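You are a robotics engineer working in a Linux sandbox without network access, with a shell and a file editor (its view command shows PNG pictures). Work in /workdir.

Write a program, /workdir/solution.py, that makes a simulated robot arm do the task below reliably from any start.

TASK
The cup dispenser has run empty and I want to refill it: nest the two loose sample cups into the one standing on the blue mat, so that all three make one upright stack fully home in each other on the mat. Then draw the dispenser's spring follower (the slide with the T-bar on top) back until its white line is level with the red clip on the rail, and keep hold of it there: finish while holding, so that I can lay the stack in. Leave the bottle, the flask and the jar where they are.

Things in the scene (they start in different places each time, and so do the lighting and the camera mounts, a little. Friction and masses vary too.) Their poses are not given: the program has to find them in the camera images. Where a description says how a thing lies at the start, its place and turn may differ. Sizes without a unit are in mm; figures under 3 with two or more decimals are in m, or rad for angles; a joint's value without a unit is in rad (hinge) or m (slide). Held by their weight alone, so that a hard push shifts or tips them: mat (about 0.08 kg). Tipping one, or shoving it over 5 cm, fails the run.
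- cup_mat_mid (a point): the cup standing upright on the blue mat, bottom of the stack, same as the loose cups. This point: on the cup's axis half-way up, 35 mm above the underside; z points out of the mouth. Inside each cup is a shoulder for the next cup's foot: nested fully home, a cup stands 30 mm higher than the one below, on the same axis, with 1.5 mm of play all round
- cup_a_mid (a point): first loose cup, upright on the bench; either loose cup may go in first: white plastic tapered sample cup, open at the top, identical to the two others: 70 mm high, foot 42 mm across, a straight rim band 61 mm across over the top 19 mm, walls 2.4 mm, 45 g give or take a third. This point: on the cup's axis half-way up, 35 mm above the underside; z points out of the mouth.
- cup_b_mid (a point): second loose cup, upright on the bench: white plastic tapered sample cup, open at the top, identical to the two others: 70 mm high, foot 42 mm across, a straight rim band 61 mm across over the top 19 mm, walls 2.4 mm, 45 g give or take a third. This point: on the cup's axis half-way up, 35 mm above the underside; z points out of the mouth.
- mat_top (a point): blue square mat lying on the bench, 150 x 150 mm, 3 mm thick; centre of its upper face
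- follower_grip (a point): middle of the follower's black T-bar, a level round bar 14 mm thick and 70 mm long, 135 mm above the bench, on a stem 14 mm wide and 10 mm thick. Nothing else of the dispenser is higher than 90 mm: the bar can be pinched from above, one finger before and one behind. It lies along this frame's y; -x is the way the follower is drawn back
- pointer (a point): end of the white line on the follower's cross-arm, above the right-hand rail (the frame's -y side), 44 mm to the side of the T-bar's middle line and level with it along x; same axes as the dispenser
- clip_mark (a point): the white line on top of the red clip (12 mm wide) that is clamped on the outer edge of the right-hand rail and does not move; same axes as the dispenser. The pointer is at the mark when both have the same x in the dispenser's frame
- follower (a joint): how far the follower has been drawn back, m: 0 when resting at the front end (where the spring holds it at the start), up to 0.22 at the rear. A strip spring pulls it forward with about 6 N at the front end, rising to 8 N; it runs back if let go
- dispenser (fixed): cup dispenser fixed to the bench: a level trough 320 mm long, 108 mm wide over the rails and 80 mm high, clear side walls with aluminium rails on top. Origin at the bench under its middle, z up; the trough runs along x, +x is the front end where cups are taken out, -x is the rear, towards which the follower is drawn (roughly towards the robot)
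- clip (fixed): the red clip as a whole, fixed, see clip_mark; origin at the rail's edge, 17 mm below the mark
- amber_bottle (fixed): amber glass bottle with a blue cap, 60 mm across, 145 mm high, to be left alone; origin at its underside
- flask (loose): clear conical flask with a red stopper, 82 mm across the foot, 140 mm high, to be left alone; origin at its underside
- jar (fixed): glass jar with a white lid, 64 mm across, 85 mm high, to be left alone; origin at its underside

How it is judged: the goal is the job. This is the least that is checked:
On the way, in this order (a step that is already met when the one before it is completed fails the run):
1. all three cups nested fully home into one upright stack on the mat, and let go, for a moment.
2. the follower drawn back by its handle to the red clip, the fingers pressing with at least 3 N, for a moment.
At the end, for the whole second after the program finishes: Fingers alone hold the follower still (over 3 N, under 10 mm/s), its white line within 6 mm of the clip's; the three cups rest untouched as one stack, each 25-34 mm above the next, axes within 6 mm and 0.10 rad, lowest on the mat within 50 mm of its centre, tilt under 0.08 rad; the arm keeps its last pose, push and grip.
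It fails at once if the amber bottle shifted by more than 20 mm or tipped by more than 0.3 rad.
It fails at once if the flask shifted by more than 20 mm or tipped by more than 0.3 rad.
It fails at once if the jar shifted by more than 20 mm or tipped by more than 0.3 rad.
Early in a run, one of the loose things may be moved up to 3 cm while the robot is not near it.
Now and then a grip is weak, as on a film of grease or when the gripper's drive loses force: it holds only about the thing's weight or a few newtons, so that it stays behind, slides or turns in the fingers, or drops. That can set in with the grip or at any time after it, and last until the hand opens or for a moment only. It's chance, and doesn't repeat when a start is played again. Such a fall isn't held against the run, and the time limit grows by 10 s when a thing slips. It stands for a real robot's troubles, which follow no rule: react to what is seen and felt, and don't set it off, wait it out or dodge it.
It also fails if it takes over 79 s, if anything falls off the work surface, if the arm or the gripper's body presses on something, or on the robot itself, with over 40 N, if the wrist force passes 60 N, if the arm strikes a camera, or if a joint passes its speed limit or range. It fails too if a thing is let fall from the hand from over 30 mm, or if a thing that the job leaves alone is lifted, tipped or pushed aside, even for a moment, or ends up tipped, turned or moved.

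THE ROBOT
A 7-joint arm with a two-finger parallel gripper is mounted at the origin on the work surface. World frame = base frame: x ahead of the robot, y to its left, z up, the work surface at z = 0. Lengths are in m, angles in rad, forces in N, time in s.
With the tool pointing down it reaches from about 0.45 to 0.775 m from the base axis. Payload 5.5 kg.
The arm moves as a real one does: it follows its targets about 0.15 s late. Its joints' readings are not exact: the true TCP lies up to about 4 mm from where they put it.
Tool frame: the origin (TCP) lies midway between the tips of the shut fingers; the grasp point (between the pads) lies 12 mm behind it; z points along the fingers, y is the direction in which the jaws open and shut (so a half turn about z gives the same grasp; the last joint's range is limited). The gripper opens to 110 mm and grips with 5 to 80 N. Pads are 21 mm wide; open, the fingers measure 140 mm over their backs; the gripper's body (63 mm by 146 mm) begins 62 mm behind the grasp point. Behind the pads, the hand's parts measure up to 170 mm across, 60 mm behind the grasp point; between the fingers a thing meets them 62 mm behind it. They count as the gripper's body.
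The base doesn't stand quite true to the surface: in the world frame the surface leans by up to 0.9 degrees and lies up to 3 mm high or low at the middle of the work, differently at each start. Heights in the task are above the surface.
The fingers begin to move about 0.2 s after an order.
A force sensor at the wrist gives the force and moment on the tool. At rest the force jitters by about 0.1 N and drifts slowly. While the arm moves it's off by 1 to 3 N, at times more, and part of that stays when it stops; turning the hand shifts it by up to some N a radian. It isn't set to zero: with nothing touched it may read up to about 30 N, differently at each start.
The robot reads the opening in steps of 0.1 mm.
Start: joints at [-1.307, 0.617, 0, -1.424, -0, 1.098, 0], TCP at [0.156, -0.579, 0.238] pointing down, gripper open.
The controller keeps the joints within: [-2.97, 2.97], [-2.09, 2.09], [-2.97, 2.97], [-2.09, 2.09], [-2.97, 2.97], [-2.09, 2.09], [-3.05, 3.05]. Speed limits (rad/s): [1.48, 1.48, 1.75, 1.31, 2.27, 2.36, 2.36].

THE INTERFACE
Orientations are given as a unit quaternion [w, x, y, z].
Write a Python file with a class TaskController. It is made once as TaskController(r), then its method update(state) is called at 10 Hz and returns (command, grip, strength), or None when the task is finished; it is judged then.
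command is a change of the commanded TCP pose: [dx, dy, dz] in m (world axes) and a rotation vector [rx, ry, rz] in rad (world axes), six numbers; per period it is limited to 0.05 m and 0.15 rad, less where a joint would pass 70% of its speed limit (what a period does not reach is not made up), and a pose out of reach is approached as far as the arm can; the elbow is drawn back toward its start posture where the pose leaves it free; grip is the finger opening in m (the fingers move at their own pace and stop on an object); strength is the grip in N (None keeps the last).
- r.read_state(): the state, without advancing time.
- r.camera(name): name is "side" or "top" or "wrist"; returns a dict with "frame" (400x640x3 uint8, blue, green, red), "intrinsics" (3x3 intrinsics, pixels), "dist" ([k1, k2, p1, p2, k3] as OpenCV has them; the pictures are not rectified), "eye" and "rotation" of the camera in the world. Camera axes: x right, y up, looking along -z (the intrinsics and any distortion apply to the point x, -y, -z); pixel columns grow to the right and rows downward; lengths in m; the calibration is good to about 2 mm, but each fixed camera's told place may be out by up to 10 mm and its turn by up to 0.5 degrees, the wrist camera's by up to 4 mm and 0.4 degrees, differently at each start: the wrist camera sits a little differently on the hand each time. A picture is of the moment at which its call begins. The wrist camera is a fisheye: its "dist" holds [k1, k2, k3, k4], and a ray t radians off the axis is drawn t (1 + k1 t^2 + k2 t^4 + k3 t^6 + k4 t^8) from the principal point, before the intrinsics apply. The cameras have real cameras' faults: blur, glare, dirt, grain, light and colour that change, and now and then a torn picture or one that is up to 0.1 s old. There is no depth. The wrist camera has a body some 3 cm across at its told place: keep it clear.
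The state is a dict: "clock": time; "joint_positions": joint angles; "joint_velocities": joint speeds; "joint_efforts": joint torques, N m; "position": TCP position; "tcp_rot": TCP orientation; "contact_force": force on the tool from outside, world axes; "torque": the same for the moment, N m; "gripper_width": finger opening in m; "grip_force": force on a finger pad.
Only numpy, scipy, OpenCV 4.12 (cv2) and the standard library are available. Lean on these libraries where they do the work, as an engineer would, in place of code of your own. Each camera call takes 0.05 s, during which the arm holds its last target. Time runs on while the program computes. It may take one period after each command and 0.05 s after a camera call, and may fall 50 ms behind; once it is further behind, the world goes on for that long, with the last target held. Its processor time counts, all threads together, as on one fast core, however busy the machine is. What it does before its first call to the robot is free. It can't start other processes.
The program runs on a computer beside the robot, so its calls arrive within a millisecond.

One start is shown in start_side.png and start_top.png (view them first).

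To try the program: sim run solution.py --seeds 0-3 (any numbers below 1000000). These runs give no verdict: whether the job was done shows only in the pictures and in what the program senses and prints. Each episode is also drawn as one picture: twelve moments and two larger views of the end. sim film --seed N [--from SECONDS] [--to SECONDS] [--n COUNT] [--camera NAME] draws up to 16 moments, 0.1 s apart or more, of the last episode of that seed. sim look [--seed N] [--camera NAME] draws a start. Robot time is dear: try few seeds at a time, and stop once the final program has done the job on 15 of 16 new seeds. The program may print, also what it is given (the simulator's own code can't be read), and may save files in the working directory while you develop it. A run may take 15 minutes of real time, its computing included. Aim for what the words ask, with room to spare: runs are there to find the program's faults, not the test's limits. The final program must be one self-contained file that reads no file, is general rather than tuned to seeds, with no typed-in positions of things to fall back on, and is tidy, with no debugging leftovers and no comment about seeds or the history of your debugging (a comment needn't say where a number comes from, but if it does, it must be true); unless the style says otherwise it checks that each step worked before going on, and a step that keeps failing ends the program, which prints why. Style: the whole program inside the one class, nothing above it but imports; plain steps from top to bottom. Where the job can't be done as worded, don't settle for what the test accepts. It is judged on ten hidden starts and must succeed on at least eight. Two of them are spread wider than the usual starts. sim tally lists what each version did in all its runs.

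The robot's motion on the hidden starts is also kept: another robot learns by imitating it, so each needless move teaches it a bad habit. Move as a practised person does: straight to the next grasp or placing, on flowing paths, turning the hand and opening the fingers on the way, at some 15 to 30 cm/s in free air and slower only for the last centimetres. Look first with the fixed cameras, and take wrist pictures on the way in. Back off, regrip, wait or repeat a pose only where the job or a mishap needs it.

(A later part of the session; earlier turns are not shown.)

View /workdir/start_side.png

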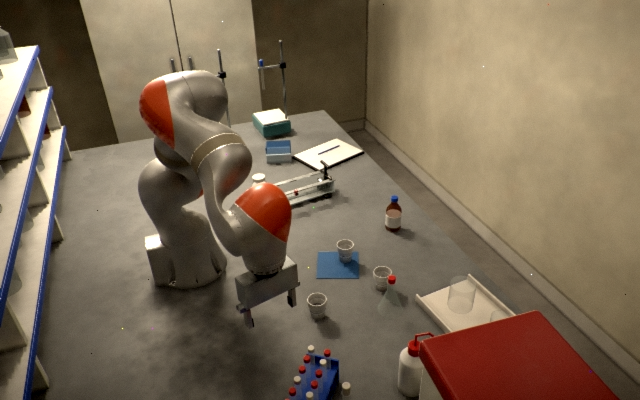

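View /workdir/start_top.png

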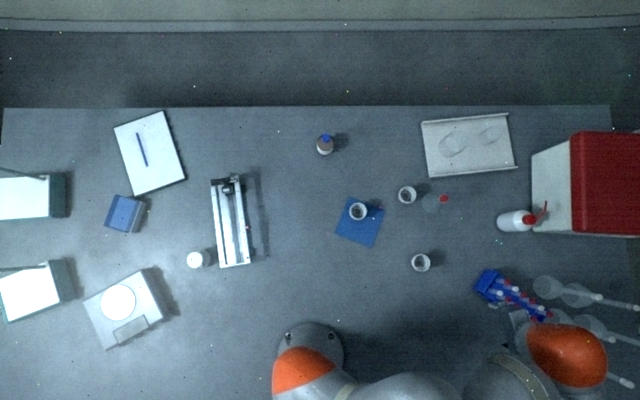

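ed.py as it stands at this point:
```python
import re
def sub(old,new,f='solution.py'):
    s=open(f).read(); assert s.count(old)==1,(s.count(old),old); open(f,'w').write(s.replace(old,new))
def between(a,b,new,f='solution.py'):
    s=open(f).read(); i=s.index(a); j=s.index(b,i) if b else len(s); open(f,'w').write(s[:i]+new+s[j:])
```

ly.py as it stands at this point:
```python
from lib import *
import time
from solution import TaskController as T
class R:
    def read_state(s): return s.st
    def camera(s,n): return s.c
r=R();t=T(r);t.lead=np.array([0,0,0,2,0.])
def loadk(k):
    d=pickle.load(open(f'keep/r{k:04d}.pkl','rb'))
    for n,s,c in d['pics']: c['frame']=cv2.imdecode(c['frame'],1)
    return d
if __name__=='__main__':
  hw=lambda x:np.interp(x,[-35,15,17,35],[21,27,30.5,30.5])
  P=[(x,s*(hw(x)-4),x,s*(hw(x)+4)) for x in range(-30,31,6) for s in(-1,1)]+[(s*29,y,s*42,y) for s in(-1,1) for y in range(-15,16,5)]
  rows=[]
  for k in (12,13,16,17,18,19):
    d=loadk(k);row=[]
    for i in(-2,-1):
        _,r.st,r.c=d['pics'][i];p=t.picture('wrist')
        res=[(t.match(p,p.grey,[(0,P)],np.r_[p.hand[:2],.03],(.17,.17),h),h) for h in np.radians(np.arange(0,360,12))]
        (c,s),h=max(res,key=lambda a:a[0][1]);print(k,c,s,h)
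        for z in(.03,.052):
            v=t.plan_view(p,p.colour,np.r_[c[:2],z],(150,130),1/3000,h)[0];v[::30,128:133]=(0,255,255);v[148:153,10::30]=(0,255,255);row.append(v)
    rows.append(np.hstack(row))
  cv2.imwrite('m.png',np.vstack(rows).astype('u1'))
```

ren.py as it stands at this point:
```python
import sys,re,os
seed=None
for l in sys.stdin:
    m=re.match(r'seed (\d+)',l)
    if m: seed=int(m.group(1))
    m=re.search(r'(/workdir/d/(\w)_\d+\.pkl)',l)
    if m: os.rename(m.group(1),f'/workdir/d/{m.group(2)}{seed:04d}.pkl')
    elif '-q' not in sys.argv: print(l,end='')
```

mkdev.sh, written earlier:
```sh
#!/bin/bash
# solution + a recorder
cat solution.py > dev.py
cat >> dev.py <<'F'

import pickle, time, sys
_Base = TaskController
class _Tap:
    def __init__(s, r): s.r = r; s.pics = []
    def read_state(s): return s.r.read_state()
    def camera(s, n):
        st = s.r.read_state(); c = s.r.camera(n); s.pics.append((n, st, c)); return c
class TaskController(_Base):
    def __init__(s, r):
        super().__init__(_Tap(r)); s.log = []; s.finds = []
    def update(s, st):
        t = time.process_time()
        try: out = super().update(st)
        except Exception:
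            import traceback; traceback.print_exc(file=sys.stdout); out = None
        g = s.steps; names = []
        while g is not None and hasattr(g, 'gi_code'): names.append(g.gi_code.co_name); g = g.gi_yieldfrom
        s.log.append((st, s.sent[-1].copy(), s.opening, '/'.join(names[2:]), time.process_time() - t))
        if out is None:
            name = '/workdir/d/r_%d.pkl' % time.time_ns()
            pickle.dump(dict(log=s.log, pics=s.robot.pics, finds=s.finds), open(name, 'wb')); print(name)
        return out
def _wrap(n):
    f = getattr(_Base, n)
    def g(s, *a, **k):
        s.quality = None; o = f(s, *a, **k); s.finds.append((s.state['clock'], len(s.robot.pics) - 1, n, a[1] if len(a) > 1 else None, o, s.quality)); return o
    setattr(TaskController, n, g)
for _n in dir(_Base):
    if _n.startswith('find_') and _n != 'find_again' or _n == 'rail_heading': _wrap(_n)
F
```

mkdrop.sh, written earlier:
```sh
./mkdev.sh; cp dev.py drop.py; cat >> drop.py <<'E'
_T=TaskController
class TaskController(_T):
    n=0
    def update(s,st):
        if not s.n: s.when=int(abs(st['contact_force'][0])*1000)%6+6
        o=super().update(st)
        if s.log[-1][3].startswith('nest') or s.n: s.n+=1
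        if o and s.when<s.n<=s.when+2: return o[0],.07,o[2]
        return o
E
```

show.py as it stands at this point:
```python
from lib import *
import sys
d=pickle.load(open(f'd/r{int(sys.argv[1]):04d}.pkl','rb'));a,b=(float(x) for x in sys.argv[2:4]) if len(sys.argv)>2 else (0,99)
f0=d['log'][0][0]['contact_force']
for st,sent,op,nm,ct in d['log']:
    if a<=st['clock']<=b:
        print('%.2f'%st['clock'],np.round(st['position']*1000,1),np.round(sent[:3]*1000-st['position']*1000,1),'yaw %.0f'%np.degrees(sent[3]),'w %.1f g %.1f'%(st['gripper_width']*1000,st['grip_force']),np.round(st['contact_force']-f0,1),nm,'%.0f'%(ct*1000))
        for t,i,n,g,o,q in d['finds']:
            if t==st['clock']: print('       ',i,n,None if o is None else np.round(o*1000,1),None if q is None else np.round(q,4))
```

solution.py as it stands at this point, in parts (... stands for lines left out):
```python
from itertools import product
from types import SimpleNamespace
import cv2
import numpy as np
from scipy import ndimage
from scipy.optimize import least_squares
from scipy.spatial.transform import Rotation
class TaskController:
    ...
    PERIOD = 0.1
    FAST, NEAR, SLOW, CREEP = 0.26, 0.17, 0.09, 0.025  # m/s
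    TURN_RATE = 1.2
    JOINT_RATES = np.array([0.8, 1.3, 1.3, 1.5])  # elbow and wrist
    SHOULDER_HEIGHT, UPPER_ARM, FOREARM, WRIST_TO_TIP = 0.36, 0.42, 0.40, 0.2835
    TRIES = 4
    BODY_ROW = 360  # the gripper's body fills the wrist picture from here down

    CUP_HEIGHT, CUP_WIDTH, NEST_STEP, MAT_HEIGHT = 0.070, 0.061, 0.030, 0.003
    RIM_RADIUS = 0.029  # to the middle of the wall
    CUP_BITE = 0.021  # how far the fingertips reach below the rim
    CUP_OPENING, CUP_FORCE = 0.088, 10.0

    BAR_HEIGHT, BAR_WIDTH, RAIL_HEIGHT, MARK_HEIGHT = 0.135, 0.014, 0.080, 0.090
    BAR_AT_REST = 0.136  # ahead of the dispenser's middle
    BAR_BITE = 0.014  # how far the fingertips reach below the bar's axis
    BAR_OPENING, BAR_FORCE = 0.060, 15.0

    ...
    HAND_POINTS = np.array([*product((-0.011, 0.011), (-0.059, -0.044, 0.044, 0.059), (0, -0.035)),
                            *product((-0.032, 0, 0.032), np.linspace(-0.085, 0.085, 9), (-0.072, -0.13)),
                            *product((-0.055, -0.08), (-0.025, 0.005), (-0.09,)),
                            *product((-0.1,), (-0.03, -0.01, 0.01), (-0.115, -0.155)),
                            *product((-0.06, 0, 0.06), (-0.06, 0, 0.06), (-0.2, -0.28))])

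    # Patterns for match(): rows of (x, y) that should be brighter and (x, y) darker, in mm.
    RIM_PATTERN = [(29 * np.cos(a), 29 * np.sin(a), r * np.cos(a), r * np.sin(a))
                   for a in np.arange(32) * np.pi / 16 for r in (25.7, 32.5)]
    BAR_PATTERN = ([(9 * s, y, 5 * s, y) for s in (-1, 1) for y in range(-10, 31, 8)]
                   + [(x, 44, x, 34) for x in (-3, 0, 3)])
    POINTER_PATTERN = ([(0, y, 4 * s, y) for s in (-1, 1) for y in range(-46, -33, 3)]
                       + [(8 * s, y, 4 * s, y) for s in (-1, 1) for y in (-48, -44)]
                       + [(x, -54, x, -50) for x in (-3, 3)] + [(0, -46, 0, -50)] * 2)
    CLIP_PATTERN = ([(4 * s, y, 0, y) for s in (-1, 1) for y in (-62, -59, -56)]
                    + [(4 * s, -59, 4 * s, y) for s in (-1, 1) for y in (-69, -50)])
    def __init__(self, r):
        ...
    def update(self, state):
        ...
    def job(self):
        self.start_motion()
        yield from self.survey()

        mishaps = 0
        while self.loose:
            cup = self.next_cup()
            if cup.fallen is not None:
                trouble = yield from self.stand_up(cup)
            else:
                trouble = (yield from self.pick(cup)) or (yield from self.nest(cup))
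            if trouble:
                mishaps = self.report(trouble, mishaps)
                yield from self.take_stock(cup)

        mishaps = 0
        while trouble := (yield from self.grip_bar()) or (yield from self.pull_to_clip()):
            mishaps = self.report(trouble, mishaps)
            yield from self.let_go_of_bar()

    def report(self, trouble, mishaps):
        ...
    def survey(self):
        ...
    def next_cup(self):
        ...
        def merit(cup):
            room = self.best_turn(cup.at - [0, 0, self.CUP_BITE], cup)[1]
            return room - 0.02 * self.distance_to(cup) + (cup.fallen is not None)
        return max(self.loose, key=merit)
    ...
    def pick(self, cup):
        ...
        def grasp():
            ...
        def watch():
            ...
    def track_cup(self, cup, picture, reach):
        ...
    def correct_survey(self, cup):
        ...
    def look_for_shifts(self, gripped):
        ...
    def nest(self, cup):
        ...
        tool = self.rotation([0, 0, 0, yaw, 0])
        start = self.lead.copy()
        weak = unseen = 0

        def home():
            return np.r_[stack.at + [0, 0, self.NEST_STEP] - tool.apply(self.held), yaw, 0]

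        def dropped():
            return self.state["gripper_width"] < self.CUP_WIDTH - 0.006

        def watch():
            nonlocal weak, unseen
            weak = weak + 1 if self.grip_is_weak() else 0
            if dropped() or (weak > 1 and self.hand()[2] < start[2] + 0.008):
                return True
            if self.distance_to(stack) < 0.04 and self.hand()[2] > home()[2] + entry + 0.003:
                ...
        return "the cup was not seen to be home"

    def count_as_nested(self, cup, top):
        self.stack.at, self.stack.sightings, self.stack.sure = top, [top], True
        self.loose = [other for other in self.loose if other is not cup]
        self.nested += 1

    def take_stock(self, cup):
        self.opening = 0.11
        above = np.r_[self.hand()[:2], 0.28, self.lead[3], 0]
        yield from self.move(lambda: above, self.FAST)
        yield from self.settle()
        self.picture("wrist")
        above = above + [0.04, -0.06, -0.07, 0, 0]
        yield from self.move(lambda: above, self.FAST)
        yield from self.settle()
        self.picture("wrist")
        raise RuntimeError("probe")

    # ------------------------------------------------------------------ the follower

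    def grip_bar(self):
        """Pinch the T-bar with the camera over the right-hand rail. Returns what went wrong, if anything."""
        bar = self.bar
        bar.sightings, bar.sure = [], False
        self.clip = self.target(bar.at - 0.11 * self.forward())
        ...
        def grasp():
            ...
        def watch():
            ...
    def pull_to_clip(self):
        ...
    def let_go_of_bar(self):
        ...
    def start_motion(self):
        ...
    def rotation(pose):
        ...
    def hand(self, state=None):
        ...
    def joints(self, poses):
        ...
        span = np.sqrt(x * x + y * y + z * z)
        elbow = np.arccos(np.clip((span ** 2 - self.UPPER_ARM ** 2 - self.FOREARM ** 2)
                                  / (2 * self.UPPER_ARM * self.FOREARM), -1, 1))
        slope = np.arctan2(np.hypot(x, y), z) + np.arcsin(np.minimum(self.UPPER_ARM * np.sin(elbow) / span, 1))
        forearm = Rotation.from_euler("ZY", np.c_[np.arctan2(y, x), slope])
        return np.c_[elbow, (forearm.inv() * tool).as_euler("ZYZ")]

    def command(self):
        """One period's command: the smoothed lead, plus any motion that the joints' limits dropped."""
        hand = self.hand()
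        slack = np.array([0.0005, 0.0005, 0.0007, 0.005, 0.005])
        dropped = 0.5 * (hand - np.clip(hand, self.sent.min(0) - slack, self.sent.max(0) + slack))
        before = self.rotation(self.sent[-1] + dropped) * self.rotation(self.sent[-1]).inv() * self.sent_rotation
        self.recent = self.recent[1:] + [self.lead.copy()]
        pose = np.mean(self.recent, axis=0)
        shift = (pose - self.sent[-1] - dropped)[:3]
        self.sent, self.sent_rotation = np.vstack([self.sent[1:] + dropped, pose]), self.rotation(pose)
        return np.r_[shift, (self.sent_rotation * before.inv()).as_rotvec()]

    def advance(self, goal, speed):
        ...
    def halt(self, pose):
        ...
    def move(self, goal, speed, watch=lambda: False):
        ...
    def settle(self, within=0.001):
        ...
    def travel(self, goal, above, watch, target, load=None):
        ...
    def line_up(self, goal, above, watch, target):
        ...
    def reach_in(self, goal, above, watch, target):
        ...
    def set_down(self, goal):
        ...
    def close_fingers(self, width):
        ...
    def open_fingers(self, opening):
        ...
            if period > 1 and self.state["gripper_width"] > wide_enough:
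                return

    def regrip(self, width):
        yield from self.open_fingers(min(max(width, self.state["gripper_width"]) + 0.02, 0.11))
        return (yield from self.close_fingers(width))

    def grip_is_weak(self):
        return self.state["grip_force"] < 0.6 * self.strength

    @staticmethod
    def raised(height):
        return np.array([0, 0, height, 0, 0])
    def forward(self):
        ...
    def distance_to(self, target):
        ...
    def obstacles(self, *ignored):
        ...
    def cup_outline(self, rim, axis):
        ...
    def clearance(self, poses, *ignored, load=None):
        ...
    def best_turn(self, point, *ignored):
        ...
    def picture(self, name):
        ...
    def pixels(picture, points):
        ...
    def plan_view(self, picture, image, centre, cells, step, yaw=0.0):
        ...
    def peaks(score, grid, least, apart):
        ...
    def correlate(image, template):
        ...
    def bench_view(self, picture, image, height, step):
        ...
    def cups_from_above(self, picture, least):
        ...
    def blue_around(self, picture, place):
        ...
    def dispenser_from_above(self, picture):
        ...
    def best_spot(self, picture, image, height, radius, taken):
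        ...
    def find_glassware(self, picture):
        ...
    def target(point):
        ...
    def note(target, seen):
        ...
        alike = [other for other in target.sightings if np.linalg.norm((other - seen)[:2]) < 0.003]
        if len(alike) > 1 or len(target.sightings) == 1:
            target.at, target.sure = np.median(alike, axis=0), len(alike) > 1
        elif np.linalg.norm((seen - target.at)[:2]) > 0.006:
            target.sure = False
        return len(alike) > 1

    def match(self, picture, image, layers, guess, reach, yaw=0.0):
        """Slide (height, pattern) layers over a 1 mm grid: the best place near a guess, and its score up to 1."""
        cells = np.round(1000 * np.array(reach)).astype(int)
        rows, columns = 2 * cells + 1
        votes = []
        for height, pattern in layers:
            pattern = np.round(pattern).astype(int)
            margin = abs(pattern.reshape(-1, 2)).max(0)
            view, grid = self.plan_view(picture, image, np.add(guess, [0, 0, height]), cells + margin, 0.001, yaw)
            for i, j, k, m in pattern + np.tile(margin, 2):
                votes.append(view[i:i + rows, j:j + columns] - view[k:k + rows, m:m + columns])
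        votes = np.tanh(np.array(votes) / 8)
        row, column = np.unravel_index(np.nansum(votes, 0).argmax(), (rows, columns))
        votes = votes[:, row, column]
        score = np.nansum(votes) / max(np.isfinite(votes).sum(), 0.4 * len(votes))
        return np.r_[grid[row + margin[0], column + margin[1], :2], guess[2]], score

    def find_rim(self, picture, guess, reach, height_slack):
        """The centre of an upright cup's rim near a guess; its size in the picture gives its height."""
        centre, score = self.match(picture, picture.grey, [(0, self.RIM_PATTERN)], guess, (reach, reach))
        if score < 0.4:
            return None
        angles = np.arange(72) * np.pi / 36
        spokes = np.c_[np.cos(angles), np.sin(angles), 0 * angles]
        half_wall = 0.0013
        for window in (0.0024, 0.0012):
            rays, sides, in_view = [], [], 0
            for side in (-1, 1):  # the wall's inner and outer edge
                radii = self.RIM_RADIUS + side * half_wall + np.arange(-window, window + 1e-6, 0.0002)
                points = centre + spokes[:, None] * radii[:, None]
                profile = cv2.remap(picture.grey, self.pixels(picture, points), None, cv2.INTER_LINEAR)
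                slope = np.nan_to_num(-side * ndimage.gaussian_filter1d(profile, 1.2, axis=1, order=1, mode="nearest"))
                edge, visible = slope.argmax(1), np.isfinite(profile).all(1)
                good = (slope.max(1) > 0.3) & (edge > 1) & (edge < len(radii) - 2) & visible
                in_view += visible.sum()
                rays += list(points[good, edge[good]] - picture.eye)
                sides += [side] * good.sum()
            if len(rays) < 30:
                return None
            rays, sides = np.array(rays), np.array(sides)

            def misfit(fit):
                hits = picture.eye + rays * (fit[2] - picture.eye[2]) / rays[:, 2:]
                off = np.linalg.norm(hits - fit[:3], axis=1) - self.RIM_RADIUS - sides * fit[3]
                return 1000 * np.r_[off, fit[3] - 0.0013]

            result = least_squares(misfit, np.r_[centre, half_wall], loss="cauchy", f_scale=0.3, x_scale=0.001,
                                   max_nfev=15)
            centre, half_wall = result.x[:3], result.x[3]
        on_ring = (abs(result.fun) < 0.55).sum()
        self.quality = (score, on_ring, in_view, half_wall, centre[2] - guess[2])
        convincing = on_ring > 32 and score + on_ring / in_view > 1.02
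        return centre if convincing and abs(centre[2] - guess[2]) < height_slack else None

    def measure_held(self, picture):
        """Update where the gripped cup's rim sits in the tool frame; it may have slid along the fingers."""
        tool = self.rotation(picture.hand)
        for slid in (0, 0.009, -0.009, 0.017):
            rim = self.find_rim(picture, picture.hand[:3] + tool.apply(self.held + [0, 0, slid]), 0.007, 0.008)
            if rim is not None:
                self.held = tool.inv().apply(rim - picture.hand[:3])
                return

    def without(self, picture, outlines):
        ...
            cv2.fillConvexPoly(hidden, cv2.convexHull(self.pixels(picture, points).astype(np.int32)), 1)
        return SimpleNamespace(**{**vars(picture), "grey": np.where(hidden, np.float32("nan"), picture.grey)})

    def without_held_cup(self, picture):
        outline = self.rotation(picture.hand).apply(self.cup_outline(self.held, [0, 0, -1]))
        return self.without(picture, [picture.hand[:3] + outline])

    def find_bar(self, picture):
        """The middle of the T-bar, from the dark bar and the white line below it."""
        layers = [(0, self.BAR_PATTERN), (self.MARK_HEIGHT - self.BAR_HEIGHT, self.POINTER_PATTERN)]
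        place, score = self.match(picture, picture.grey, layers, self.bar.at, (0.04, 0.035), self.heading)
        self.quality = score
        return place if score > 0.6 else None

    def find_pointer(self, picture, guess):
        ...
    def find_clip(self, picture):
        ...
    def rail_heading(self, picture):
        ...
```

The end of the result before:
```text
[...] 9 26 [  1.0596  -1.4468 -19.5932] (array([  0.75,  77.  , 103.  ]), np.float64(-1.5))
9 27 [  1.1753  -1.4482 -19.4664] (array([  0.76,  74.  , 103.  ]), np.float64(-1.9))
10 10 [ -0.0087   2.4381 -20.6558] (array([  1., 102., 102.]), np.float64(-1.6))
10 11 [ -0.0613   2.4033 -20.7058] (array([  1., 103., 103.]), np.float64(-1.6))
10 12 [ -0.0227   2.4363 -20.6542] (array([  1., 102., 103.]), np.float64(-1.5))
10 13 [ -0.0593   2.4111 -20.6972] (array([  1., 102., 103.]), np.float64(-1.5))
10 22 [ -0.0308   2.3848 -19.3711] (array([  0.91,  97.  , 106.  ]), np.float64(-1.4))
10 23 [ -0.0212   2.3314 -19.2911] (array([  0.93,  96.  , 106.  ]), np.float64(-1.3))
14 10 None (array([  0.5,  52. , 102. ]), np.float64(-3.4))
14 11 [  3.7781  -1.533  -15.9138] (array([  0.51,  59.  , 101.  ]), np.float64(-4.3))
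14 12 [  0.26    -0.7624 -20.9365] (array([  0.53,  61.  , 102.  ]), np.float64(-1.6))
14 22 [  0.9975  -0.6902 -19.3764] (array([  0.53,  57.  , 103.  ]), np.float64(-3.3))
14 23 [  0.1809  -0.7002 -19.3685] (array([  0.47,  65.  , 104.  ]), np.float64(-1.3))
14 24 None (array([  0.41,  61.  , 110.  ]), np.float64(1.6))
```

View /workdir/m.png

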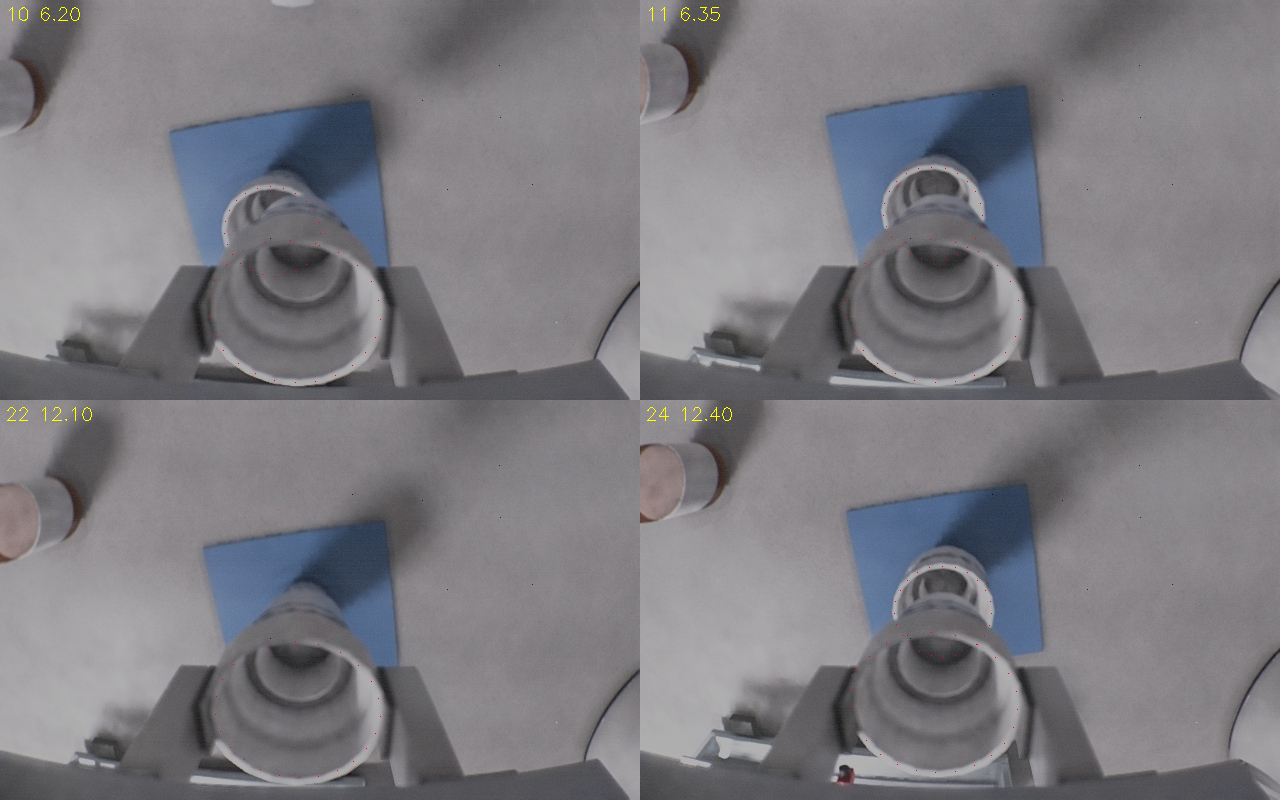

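```bash
cd /workdir; python3 - <<'E'
from ed import *
sub("                self.held = tool.inv().apply(rim - picture.hand[:3])\n","""                # Its bearing is surer than its distance, and it stays in the middle of the pads.
                eye, rim = tool.inv().apply(np.array([picture.eye, rim]) - picture.hand[:3])
                self.held = eye + (rim - eye) * eye[0] / (eye[0] - rim[0])
""")
sub('''            cup = self.next_cup()
            if cup.fallen is not None:
                trouble = yield from self.stand_up(cup)
            else:
''','''            if fallen := [cup for cup in self.loose + [self.stack] if cup.fallen is not None]:
                cup = fallen[0]
                trouble = yield from self.stand_up(cup)
            else:
                cup = self.next_cup()
''')
sub(" + (cup.fallen is not None)\n","\n")
between("    def take_stock","    # ------------------------------------------------------------------ the follower",'''    # ------------------------------------------------------------------ after a mishap with a cup

    def take_stock(self, cup):
        """Rise and find out where a cup is now, and whether it has knocked another one over."""
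        self.opening = self.CUP_OPENING
        spot = self.hand()[:2]
        cup.sightings, cup.sure = [], False

        def still_standing():
            if self.hand()[2] > cup.at[2] + 0.02:
                self.track_cup(cup, self.picture("wrist"), 0.045)
            return cup.sure

        if cup.fallen is None and self.distance_to(cup) < 0.05:
            above = np.r_[cup.at + [0, 0, 0.1], self.lead[3], 0]
            yield from self.move(lambda: above, self.NEAR, still_standing)
            for _ in range(4):
                if cup.sure or still_standing():
                    return
                yield self.command()

        yield from self.look_from(spot)
        missing = [cup]
        for other in self.loose + [self.stack]:
            if other is not cup and other.fallen is None and np.linalg.norm(other.at[:2] - spot) < 0.15:
                if not self.in_place(other, cup):
                    yield from self.look_from(other.at)
                    if not self.in_place(other, cup):
                        missing.insert(0, other)
        missing = [one for one in missing if any(one is other for other in self.loose + [self.stack])]
        if missing and missing[0] is self.stack and self.nested:
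            raise RuntimeError("the stack was knocked over, or a cup lies askew in it")

        while missing:
            centre = self.stack.at[:2] if missing[0] is self.stack else spot
            for offset in ((0, 0), (0, -0.14), (0.1, 0.1), (-0.1, 0.1)):
                if self.find_stray(missing, centre):
                    break
                yield from self.look_from(centre + offset)
            else:
                if not self.find_stray(missing, centre):
                    raise RuntimeError("a cup has fallen where it cannot be found, or lies askew in another")
            missing.pop(0)

    def look_from(self, place):
        """Bring the hand to rest high over a place."""
        distance = np.linalg.norm(place[:2])
        view = np.r_[place[:2] * np.clip(distance, 0.46, 0.7) / distance, 0.26, self.lead[3], 0]
        if self.lead[2] < 0.19:
            clear = np.r_[self.lead[:2], 0.19, self.lead[3:]]
            yield from self.move(lambda: clear, self.NEAR)
        yield from self.move(lambda: view, self.FAST)
        yield from self.settle()

    def in_place(self, cup, dropped):
        """Whether a cup still stands about where it was; the dropped one may have gone home in the stack."""
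        picture = self.picture("wrist")
        if cup is self.stack:
            top = self.find_rim(picture, cup.at + [0, 0, self.NEST_STEP], 0.04, 0.011)
            if top is not None:
                self.count_as_nested(dropped, top)
                return True
        rim = self.find_rim(picture, cup.at, 0.04, 0.011)
        if rim is not None:
            cup.at, cup.sightings = rim, [rim]
        return rim is not None

    def find_stray(self, missing, centre):
        """Search around a place for the first of the missing cups, standing or on its side."""
        cup = missing[0]
        known = [other for other in self.loose + [self.stack] if not any(other is one for one in missing)]
        picture = self.without(self.picture("wrist"), [self.cup_outline(*self.cup_pose(other)) for other in known])
        reach = 0.08 if cup is self.stack else 0.22
        bench = self.bench_height()
        rim = self.find_rim(picture, np.r_[centre, bench + self.CUP_HEIGHT], reach, 0.012)
        if rim is not None and cup is not self.stack:
            cup.at, cup.fallen = rim, None
            return True
        lying = self.find_fallen(picture, np.r_[centre, bench + self.FALLEN_HEIGHT], reach, np.arange(0, 6.2, 0.26), 3)
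        if lying is not None:
            if cup is self.stack and cup.fallen is None:
                self.stack_place = cup.at[:2]
            cup.at, cup.fallen = lying
        return lying is not None

    def stand_up(self, cup):
        """Grip a fallen cup with the hand leaning one way, and set it upright with the hand leaning the other."""
        self.opening, self.strength = self.CUP_OPENING, self.CUP_FORCE
        yield from self.look_from(cup.at)
        lying = self.find_fallen(self.picture("wrist"), cup.at, 0.03, cup.fallen + np.arange(-0.3, 0.31, 0.04), 1)
        if lying is None:
            return "the fallen cup is not where it was expected"
        (cup.at, cup.fallen), cup.sure = lying, True
        grasp, place, load = self.plan_standing_up(cup)

        yield from self.travel(lambda: grasp, 0.08, lambda: False, cup)
        yield from self.settle(0.005)
        if not (yield from self.reach_in(lambda: grasp, 0.08, lambda: False, cup)):
            return "the fingers could not get down around the fallen cup"
        if not (yield from self.close_fingers(self.CUP_WIDTH)):
            return "the fingers did not close on the fallen cup's rim band"
        if (yield from self.travel(lambda: place, 0.04, self.cup_is_lost, cup, load)):
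            return "the fallen cup slipped out of the fingers"
        yield from self.settle(0.005)
        yield from self.set_down(place)
        yield from self.open_fingers(self.CUP_OPENING)
        band = place[:3] - self.rotation(place).apply([0, 0, self.PAD_MIDDLE])
        cup.at, cup.fallen = band + [0, 0, self.BAND_MIDDLE], None
        clear = self.lead + self.raised(0.09)
        yield from self.move(lambda: clear, self.NEAR)
        return None

    def plan_standing_up(self, cup):
        """The poses at which to grip a fallen cup and to stand it, and its outline in the tool frame."""
        rim, axis = self.cup_pose(cup)
        if cup is self.stack:
            spots = [np.r_[self.stack_place, self.MAT_HEIGHT]]
        else:
            spots = [np.r_[radius * np.cos(angle), radius * np.sin(angle), 0]
                     for radius, angle in product((0.5, 0.55, 0.6, 0.65), np.arange(-0.7, 0.2, 0.1))]
            spots = [spot for spot in spots if np.linalg.norm((spot - self.stack.surveyed)[:2]) > 0.15]
        standing = np.array(spots) + [0, 0, self.bench_height() + self.CUP_HEIGHT - self.BAND_MIDDLE]

        def pinching(bands, yaws, pitch):
            poses = np.array([[*band, yaw, pitch] for band, yaw in product(bands, yaws)])
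            poses[:, :3] += self.rotation(poses).apply([0, 0, self.PAD_MIDDLE])
            return poses

        options = []
        for half_turns, lean in product(range(-2, 4), (0.7, 0.55, 0.4, 0.2, 0.0)):
            side = -1 if half_turns % 2 else 1
            grasp = pinching([rim - self.BAND_MIDDLE * axis], [cup.fallen + half_turns * np.pi], side * lean)[0]
            room = self.clearance(grasp[None], cup)[0]
            if room > 0.002 and self.within_reach(self.lead, grasp):
                options.append((min(room, 0.015) + 0.01 * lean - 0.001 * abs(grasp[3] - self.lead[3]), side, grasp))

        for _, side, grasp in sorted(options, key=lambda option: -option[0]):
            load = self.rotation(grasp).inv().apply(self.cup_outline(rim, axis) - grasp[:3])
            places = pinching(standing, grasp[3] + np.arange(-3, 3.1, 0.5),
                              grasp[4] - side * (np.pi / 2 - self.FALLEN_SLOPE))
            room = np.minimum(self.clearance(places, cup, load=load), 0.035)
            merit = room - 0.04 * np.linalg.norm(places[:, :2] - grasp[:2], axis=1) - 0.003 * abs(places[:, 3] - grasp[3])
            for best in np.argsort(-merit):
                if room[best] > 0.012 and self.within_reach(grasp, places[best]):
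                    return grasp, places[best], load
        raise RuntimeError("the hand has no room to stand the fallen cup up")

    def cup_pose(self, cup):
        """The centre of a cup's rim, and the axis that points out of its mouth."""
        if cup.fallen is None:
            return cup.at, np.array([0, 0, 1])
        axis = Rotation.from_euler("ZY", [cup.fallen, -self.FALLEN_SLOPE]).apply([1, 0, 0])
        return cup.at + axis * self.CUP_HEIGHT / 2, axis

    def bench_height(self):
        return 0.0 if self.top_error is None else self.top_error[2]

''')
sub('''        def dropped():
            return self.state["gripper_width"] < self.CUP_WIDTH - 0.006

''','')
s=open('solution.py').read().replace("dropped()","self.cup_is_lost()");open('solution.py','w').write(s)
sub("    def grip_is_weak(self):",'''    def cup_is_lost(self):
        return self.state["gripper_width"] < self.CUP_WIDTH - 0.006

    def grip_is_weak(self):''')
sub("    def command(self):",'''    def within_reach(self, start, end):
        """Whether the arm can go from one pose to another, clear of its joints' limits and of a straight wrist."""
        joints = self.joints(np.linspace(start, end, 14))
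        return np.all((joints > [0.45, -2.2, 0.3, -2.75]) & (joints < [2.0, 2.2, 1.95, 2.75]))

    def command(self):''')
sub("    CUP_OPENING, CUP_FORCE","    BAND_MIDDLE = 0.0095  # below the rim\n    FALLEN_HEIGHT, FALLEN_SLOPE = 0.028, 0.17  # of the middle and the axis of a cup on its side\n    CUP_OPENING, CUP_FORCE")
sub("    TRIES = 4\n","    PAD_MIDDLE = 0.012  # behind the fingertips\n    TRIES = 4\n")
sub("    BAR_PATTERN =",'''    FALLEN_PATTERN = ([(x, s * (y - 3), x, s * (y + 3)) for s in (-1, 1) for x, y in
                       ((-30, 22), (-21, 23), (-12, 24), (-3, 25), (6, 26), (18, 30), (24, 30), (30, 30))]
                      + [(32 * s, y, 41 * s, y) for s in (-1, 1) for y in (-15, -6, 6, 15)])
    BAR_PATTERN =''')
between("    def match(","        votes = np.tanh",'''    def match(self, picture, image, layers, guess, reach, yaw=0.0, step=1):
        """Slide (height, pattern) layers over a grid of step mm: the best place near a guess, and its score up to 1."""
        cells = np.round(1000 * np.array(reach) / step).astype(int)
        rows, columns = 2 * cells + 1
        votes = []
        for height, pattern in layers:
            pattern = np.round(np.divide(pattern, step)).astype(int)
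            margin = abs(pattern.reshape(-1, 2)).max(0)
            view, grid = self.plan_view(picture, image, np.add(guess, [0, 0, height]), cells + margin, step / 1000, yaw)
            for i, j, k, m in pattern + np.tile(margin, 2):
                votes.append(view[i:i + rows, j:j + columns] - view[k:k + rows, m:m + columns])
''')
sub("    def find_bar(self",'''    def find_fallen(self, picture, guess, reach, headings, step):
        """The middle of a cup on its side, by its light outline, and the heading of its mouth."""
        fits = [self.match(picture, picture.grey, [(0, self.FALLEN_PATTERN)], guess, (reach, reach), heading, step)
                for heading in headings]
        scores = np.array([score for _, score in fits])
        best = np.flatnonzero(scores > scores.max() - 0.02)
        best = best[len(best) // 2]
        self.quality = scores[best]
        return (fits[best][0], (headings[best] + np.pi) % (2 * np.pi) - np.pi) if scores[best] > 0.68 else None

    def find_bar(self''')
E
cat > tly.py <<'E'
from ly import *
rows=[]
for k in (12,13,15,16,17,18,19):
    d=loadk(k);row=[]
    for i in(-2,-1):
        _,r.st,r.c=d['pics'][i];p=t.picture('wrist');t0=time.process_time()
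        o=t.find_fallen(p,np.r_[p.hand[:2],.028],.22,np.arange(0,6.2,.26),3);q=t.quality;t1=time.process_time()
        rim=t.find_rim(p,np.r_[p.hand[:2],.072],.22,.012);t2=time.process_time()
        o2=o and t.find_fallen(p,o[0],.03,o[1]+np.arange(-.3,.31,.04),1)
        print(k,o,round(q,2),o2,o and round(t.quality,2),rim,round(t1-t0,2),round(t2-t1,2))
        if o2:
            v=t.plan_view(p,p.colour,o2[0],(100,90),1/2000,o2[1])[0];v[::10,88:93]=(0,255,255);v[98:103,::10]=(0,255,255);rows.append(v)
while len(rows)%5: rows.append(0*v)
cv2.imwrite('m.png',np.vstack([np.hstack(rows[i:i+5]) for i in range(0,len(rows),5)]).astype('u1'))
E
python3 tly.py
```

View /workdir/m.png

```text
12 (array([ 0.5251, -0.0158,  0.028 ]), np.float64(1.8200000000000003)) 0.98 (array([ 0.5258, -0.0146,  0.028 ]), np.float64(1.8000000000000007)) 0.98 None 0.14 3.93
12 (array([ 0.5238, -0.0117,  0.028 ]), np.float64(1.8200000000000003)) 0.95 (array([ 0.5251, -0.0124,  0.028 ]), np.float64(1.88)) 0.95 None 0.15 1.14
13 (array([ 0.4978, -0.1355,  0.028 ]), np.float64(-2.383185307179586)) 1.0 (array([ 0.5005, -0.1339,  0.028 ]), np.float64(-2.2831853071795862)) 1.0 [ 0.5573 -0.0828  0.0755] 0.11 0.2
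13 (array([ 0.4989, -0.1328,  0.028 ]), np.float64(-2.383185307179586)) 1.0 (array([ 0.4975, -0.1328,  0.028 ]), np.float64(-2.363185307179586)) 1.0 [ 0.5575 -0.0828  0.0758] 0.11 0.14
15 None 0.58 None None [ 0.4346 -0.2381  0.0672] 0.11 0.13
15 None 0.63 None None [ 0.5745 -0.3285  0.069 ] 0.11 0.15
16 (array([ 0.535 , -0.1532,  0.028 ]), np.float64(2.8600000000000003)) 0.95 (array([ 0.5353, -0.1554,  0.028 ]), np.float64(2.8000000000000007)) 0.97 [ 0.6705 -0.1309  0.0785] 0.12 0.15
16 (array([ 0.6215, -0.2454,  0.028 ]), np.float64(2.8600000000000003)) 0.74 (array([ 0.6205, -0.2451,  0.028 ]), np.float64(2.880000000000001)) 0.7 [ 0.6708 -0.1313  0.0794] 0.11 0.23
17 (array([ 0.4447, -0.3115,  0.028 ]), np.float64(-0.8231853071795854)) 0.98 (array([ 0.4468, -0.3094,  0.028 ]), np.float64(-0.8031853071795858)) 1.0 [ 0.575  -0.266   0.0725] 0.13 1.21
17 (array([ 0.4463, -0.3084,  0.028 ]), np.float64(-0.8231853071795854)) 0.85 (array([ 0.4412, -0.3036,  0.028 ]), np.float64(-0.7631853071795858)) 0.97 [ 0.5752 -0.2666  0.0736] 0.11 0.13
18 (array([ 0.4883, -0.1265,  0.028 ]), np.float64(-2.6431853071795857)) 1.0 (array([ 0.4874, -0.1269,  0.028 ]), np.float64(-2.7031853071795857)) 1.0 [ 0.5749 -0.0522  0.0794] 0.1 0.13
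18 (array([ 0.4843, -0.1247,  0.028 ]), np.float64(-2.6431853071795857)) 0.88 (array([ 0.485 , -0.1266,  0.028 ]), np.float64(-2.7431853071795858)) 0.92 [ 0.5752 -0.0522  0.0792] 0.1 0.13
19 (array([ 0.4656, -0.1648,  0.028 ]), np.float64(-1.083185307179587)) 0.93 (array([ 0.4647, -0.1652,  0.028 ]), np.float64(-1.183185307179587)) 1.0 [ 0.4209 -0.0446  0.0719] 0.15 0.16
19 (array([ 0.4638, -0.1654,  0.028 ]), np.float64(-1.083185307179587)) 0.87 (array([ 0.462 , -0.1586,  0.028 ]), np.float64(-1.183185307179587)) 1.0 [ 0.4211 -0.0443  0.0723] 0.14 0.12
```

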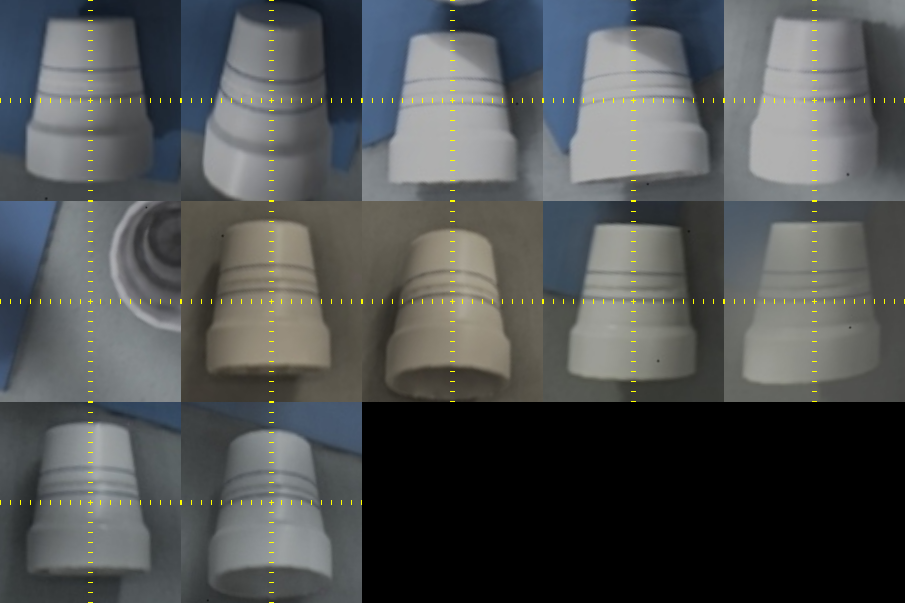

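```bash
cd /workdir; python3 - <<'E'
from ed import *
sub("scores[best] > 0.68","scores[best] > 0.78")
between("        votes = []\n        for height","    def find_rim",'''        total, in_view = np.zeros((2, rows, columns), np.float32)
        for height, pattern in layers:
            pattern = np.round(np.divide(pattern, step)).astype(int)
            margin = abs(pattern.reshape(-1, 2)).max(0)
            view, grid = self.plan_view(picture, image, np.add(guess, [0, 0, height]), cells + margin, step / 1000, yaw)
            for i, j, k, m in pattern + np.tile(margin, 2):
                vote = np.tanh((view[i:i + rows, j:j + columns] - view[k:k + rows, m:m + columns]) / 8)
                visible = np.isfinite(vote)
                np.add(total, vote, out=total, where=visible)
                in_view += visible
        best = np.unravel_index(total.argmax(), total.shape)
        score = total[best] / max(in_view[best], 0.4 * sum(len(pattern) for _, pattern in layers))
        return np.r_[grid[tuple(best + margin)][:2], guess[2]], score

''')
E
sed -i "s/('find_again','find_glassware')/('find_stray','find_glassware')/" mkdev.sh; sed -i "s/None if o is None else np.round(o\*1000,1)/None if o is None else np.round(np.hstack([o] if np.isscalar(o) else o)*1000,1)/" show.py
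bash mkdrop.sh; sim run drop.py --seeds 13,16,17,19 | python3 ren.py
```

```text
seed 13: ran (36.53 s, 0.43 s of it while the program computed)
  peaks (forces smoothed over 0.04 s; joint_speed as a share of its limit): {'wrist_N': 19.6, 'joint_speed': 0.51}
  printed:
    5.4 s: the cup slipped out of the fingers.
    seat [ 2.000e-01  0.000e+00 -2.000e+00 -2.050e+01  5.571e+02 -8.140e+01
      7.610e+01]
    top [ 0.5569503  -0.08132149  0.10651702]
    seat [ -1.9   0.   -2.  -20.5 556.9 -81.5 106.9]
    top [ 0.55698497 -0.08121568  0.13560182]
    gap 0.0004918763536930158 -0.17199999999999996
    Done: the cups are stacked and the follower is held at the clip.
seed 16: ran (33.97 s, 0.32 s of it while the program computed)
  peaks (forces smoothed over 0.04 s; joint_speed as a share of its limit): {'wrist_N': 21.74, 'joint_speed': 0.6}
  printed:
    5.6 s: the cup slipped out of the fingers.
    seat [-3.300e+00  0.000e+00  6.000e-01 -2.010e+01  6.751e+02 -1.297e+02
      8.030e+01]
    top [ 0.67433432 -0.12999219  0.10962876]
    seat [-1.400e+00  0.000e+00  5.000e-01 -1.920e+01  6.746e+02 -1.295e+02
      1.096e+02]
    top [ 0.67428482 -0.1293361   0.14036365]
    gap 0.0009054765566593751 -0.1529999999999999
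    Done: the cups are stacked and the follower is held at the clip.
seed 17: ran (29.8 s, 1.45 s of it while the program computed)
  peaks (forces smoothed over 0.04 s; joint_speed as a share of its limit): {'wrist_N': 20.27, 'joint_speed': 0.45}
  printed:
    4.4 s: the cup slipped out of the fingers.
    seat [-1.600e+00  0.000e+00  3.000e-01 -2.000e+01  6.281e+02 -7.700e+01
      7.840e+01]
    top [ 0.62836724 -0.07700191  0.10880008]
    16.8 s: the cup is not where it was expected.
    23.4 s: the fallen cup is not where it was expected.
    26.8 s: the fallen cup is not where it was expected.
    Stopped: the hand has no room to stand the fallen cup up.
seed 19: ran (33.61 s, 0.21 s of it while the program computed)
  peaks (forces smoothed over 0.04 s; joint_speed as a share of its limit): {'wrist_N': 29.13, 'joint_speed': 0.69}
  printed:
    4.9 s: the cup slipped out of the fingers.
    seat [ -2.2   0.    1.4 -21.1 420.3 -45.7  72.1]
    top [ 0.42068732 -0.04571121  0.10317285]
    seat [ 3.000e-01  0.000e+00  1.400e+00 -2.060e+01  4.211e+02 -4.510e+01
      9.970e+01]
    top [ 0.42133351 -0.04530501  0.13388298]
    gap -0.0006382029806831219 -0.16400000000000003
    Done: the cups are stacked and the follower is held at the clip.
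seed 13 drawn, picture: /workdir/pics/film_79_13.png
seed 16 drawn, picture: /workdir/pics/film_79_16.png
seed 17 drawn, picture: /workdir/pics/film_79_17.png
seed 19 drawn, picture: /workdir/pics/film_79_19.png
4 run
```

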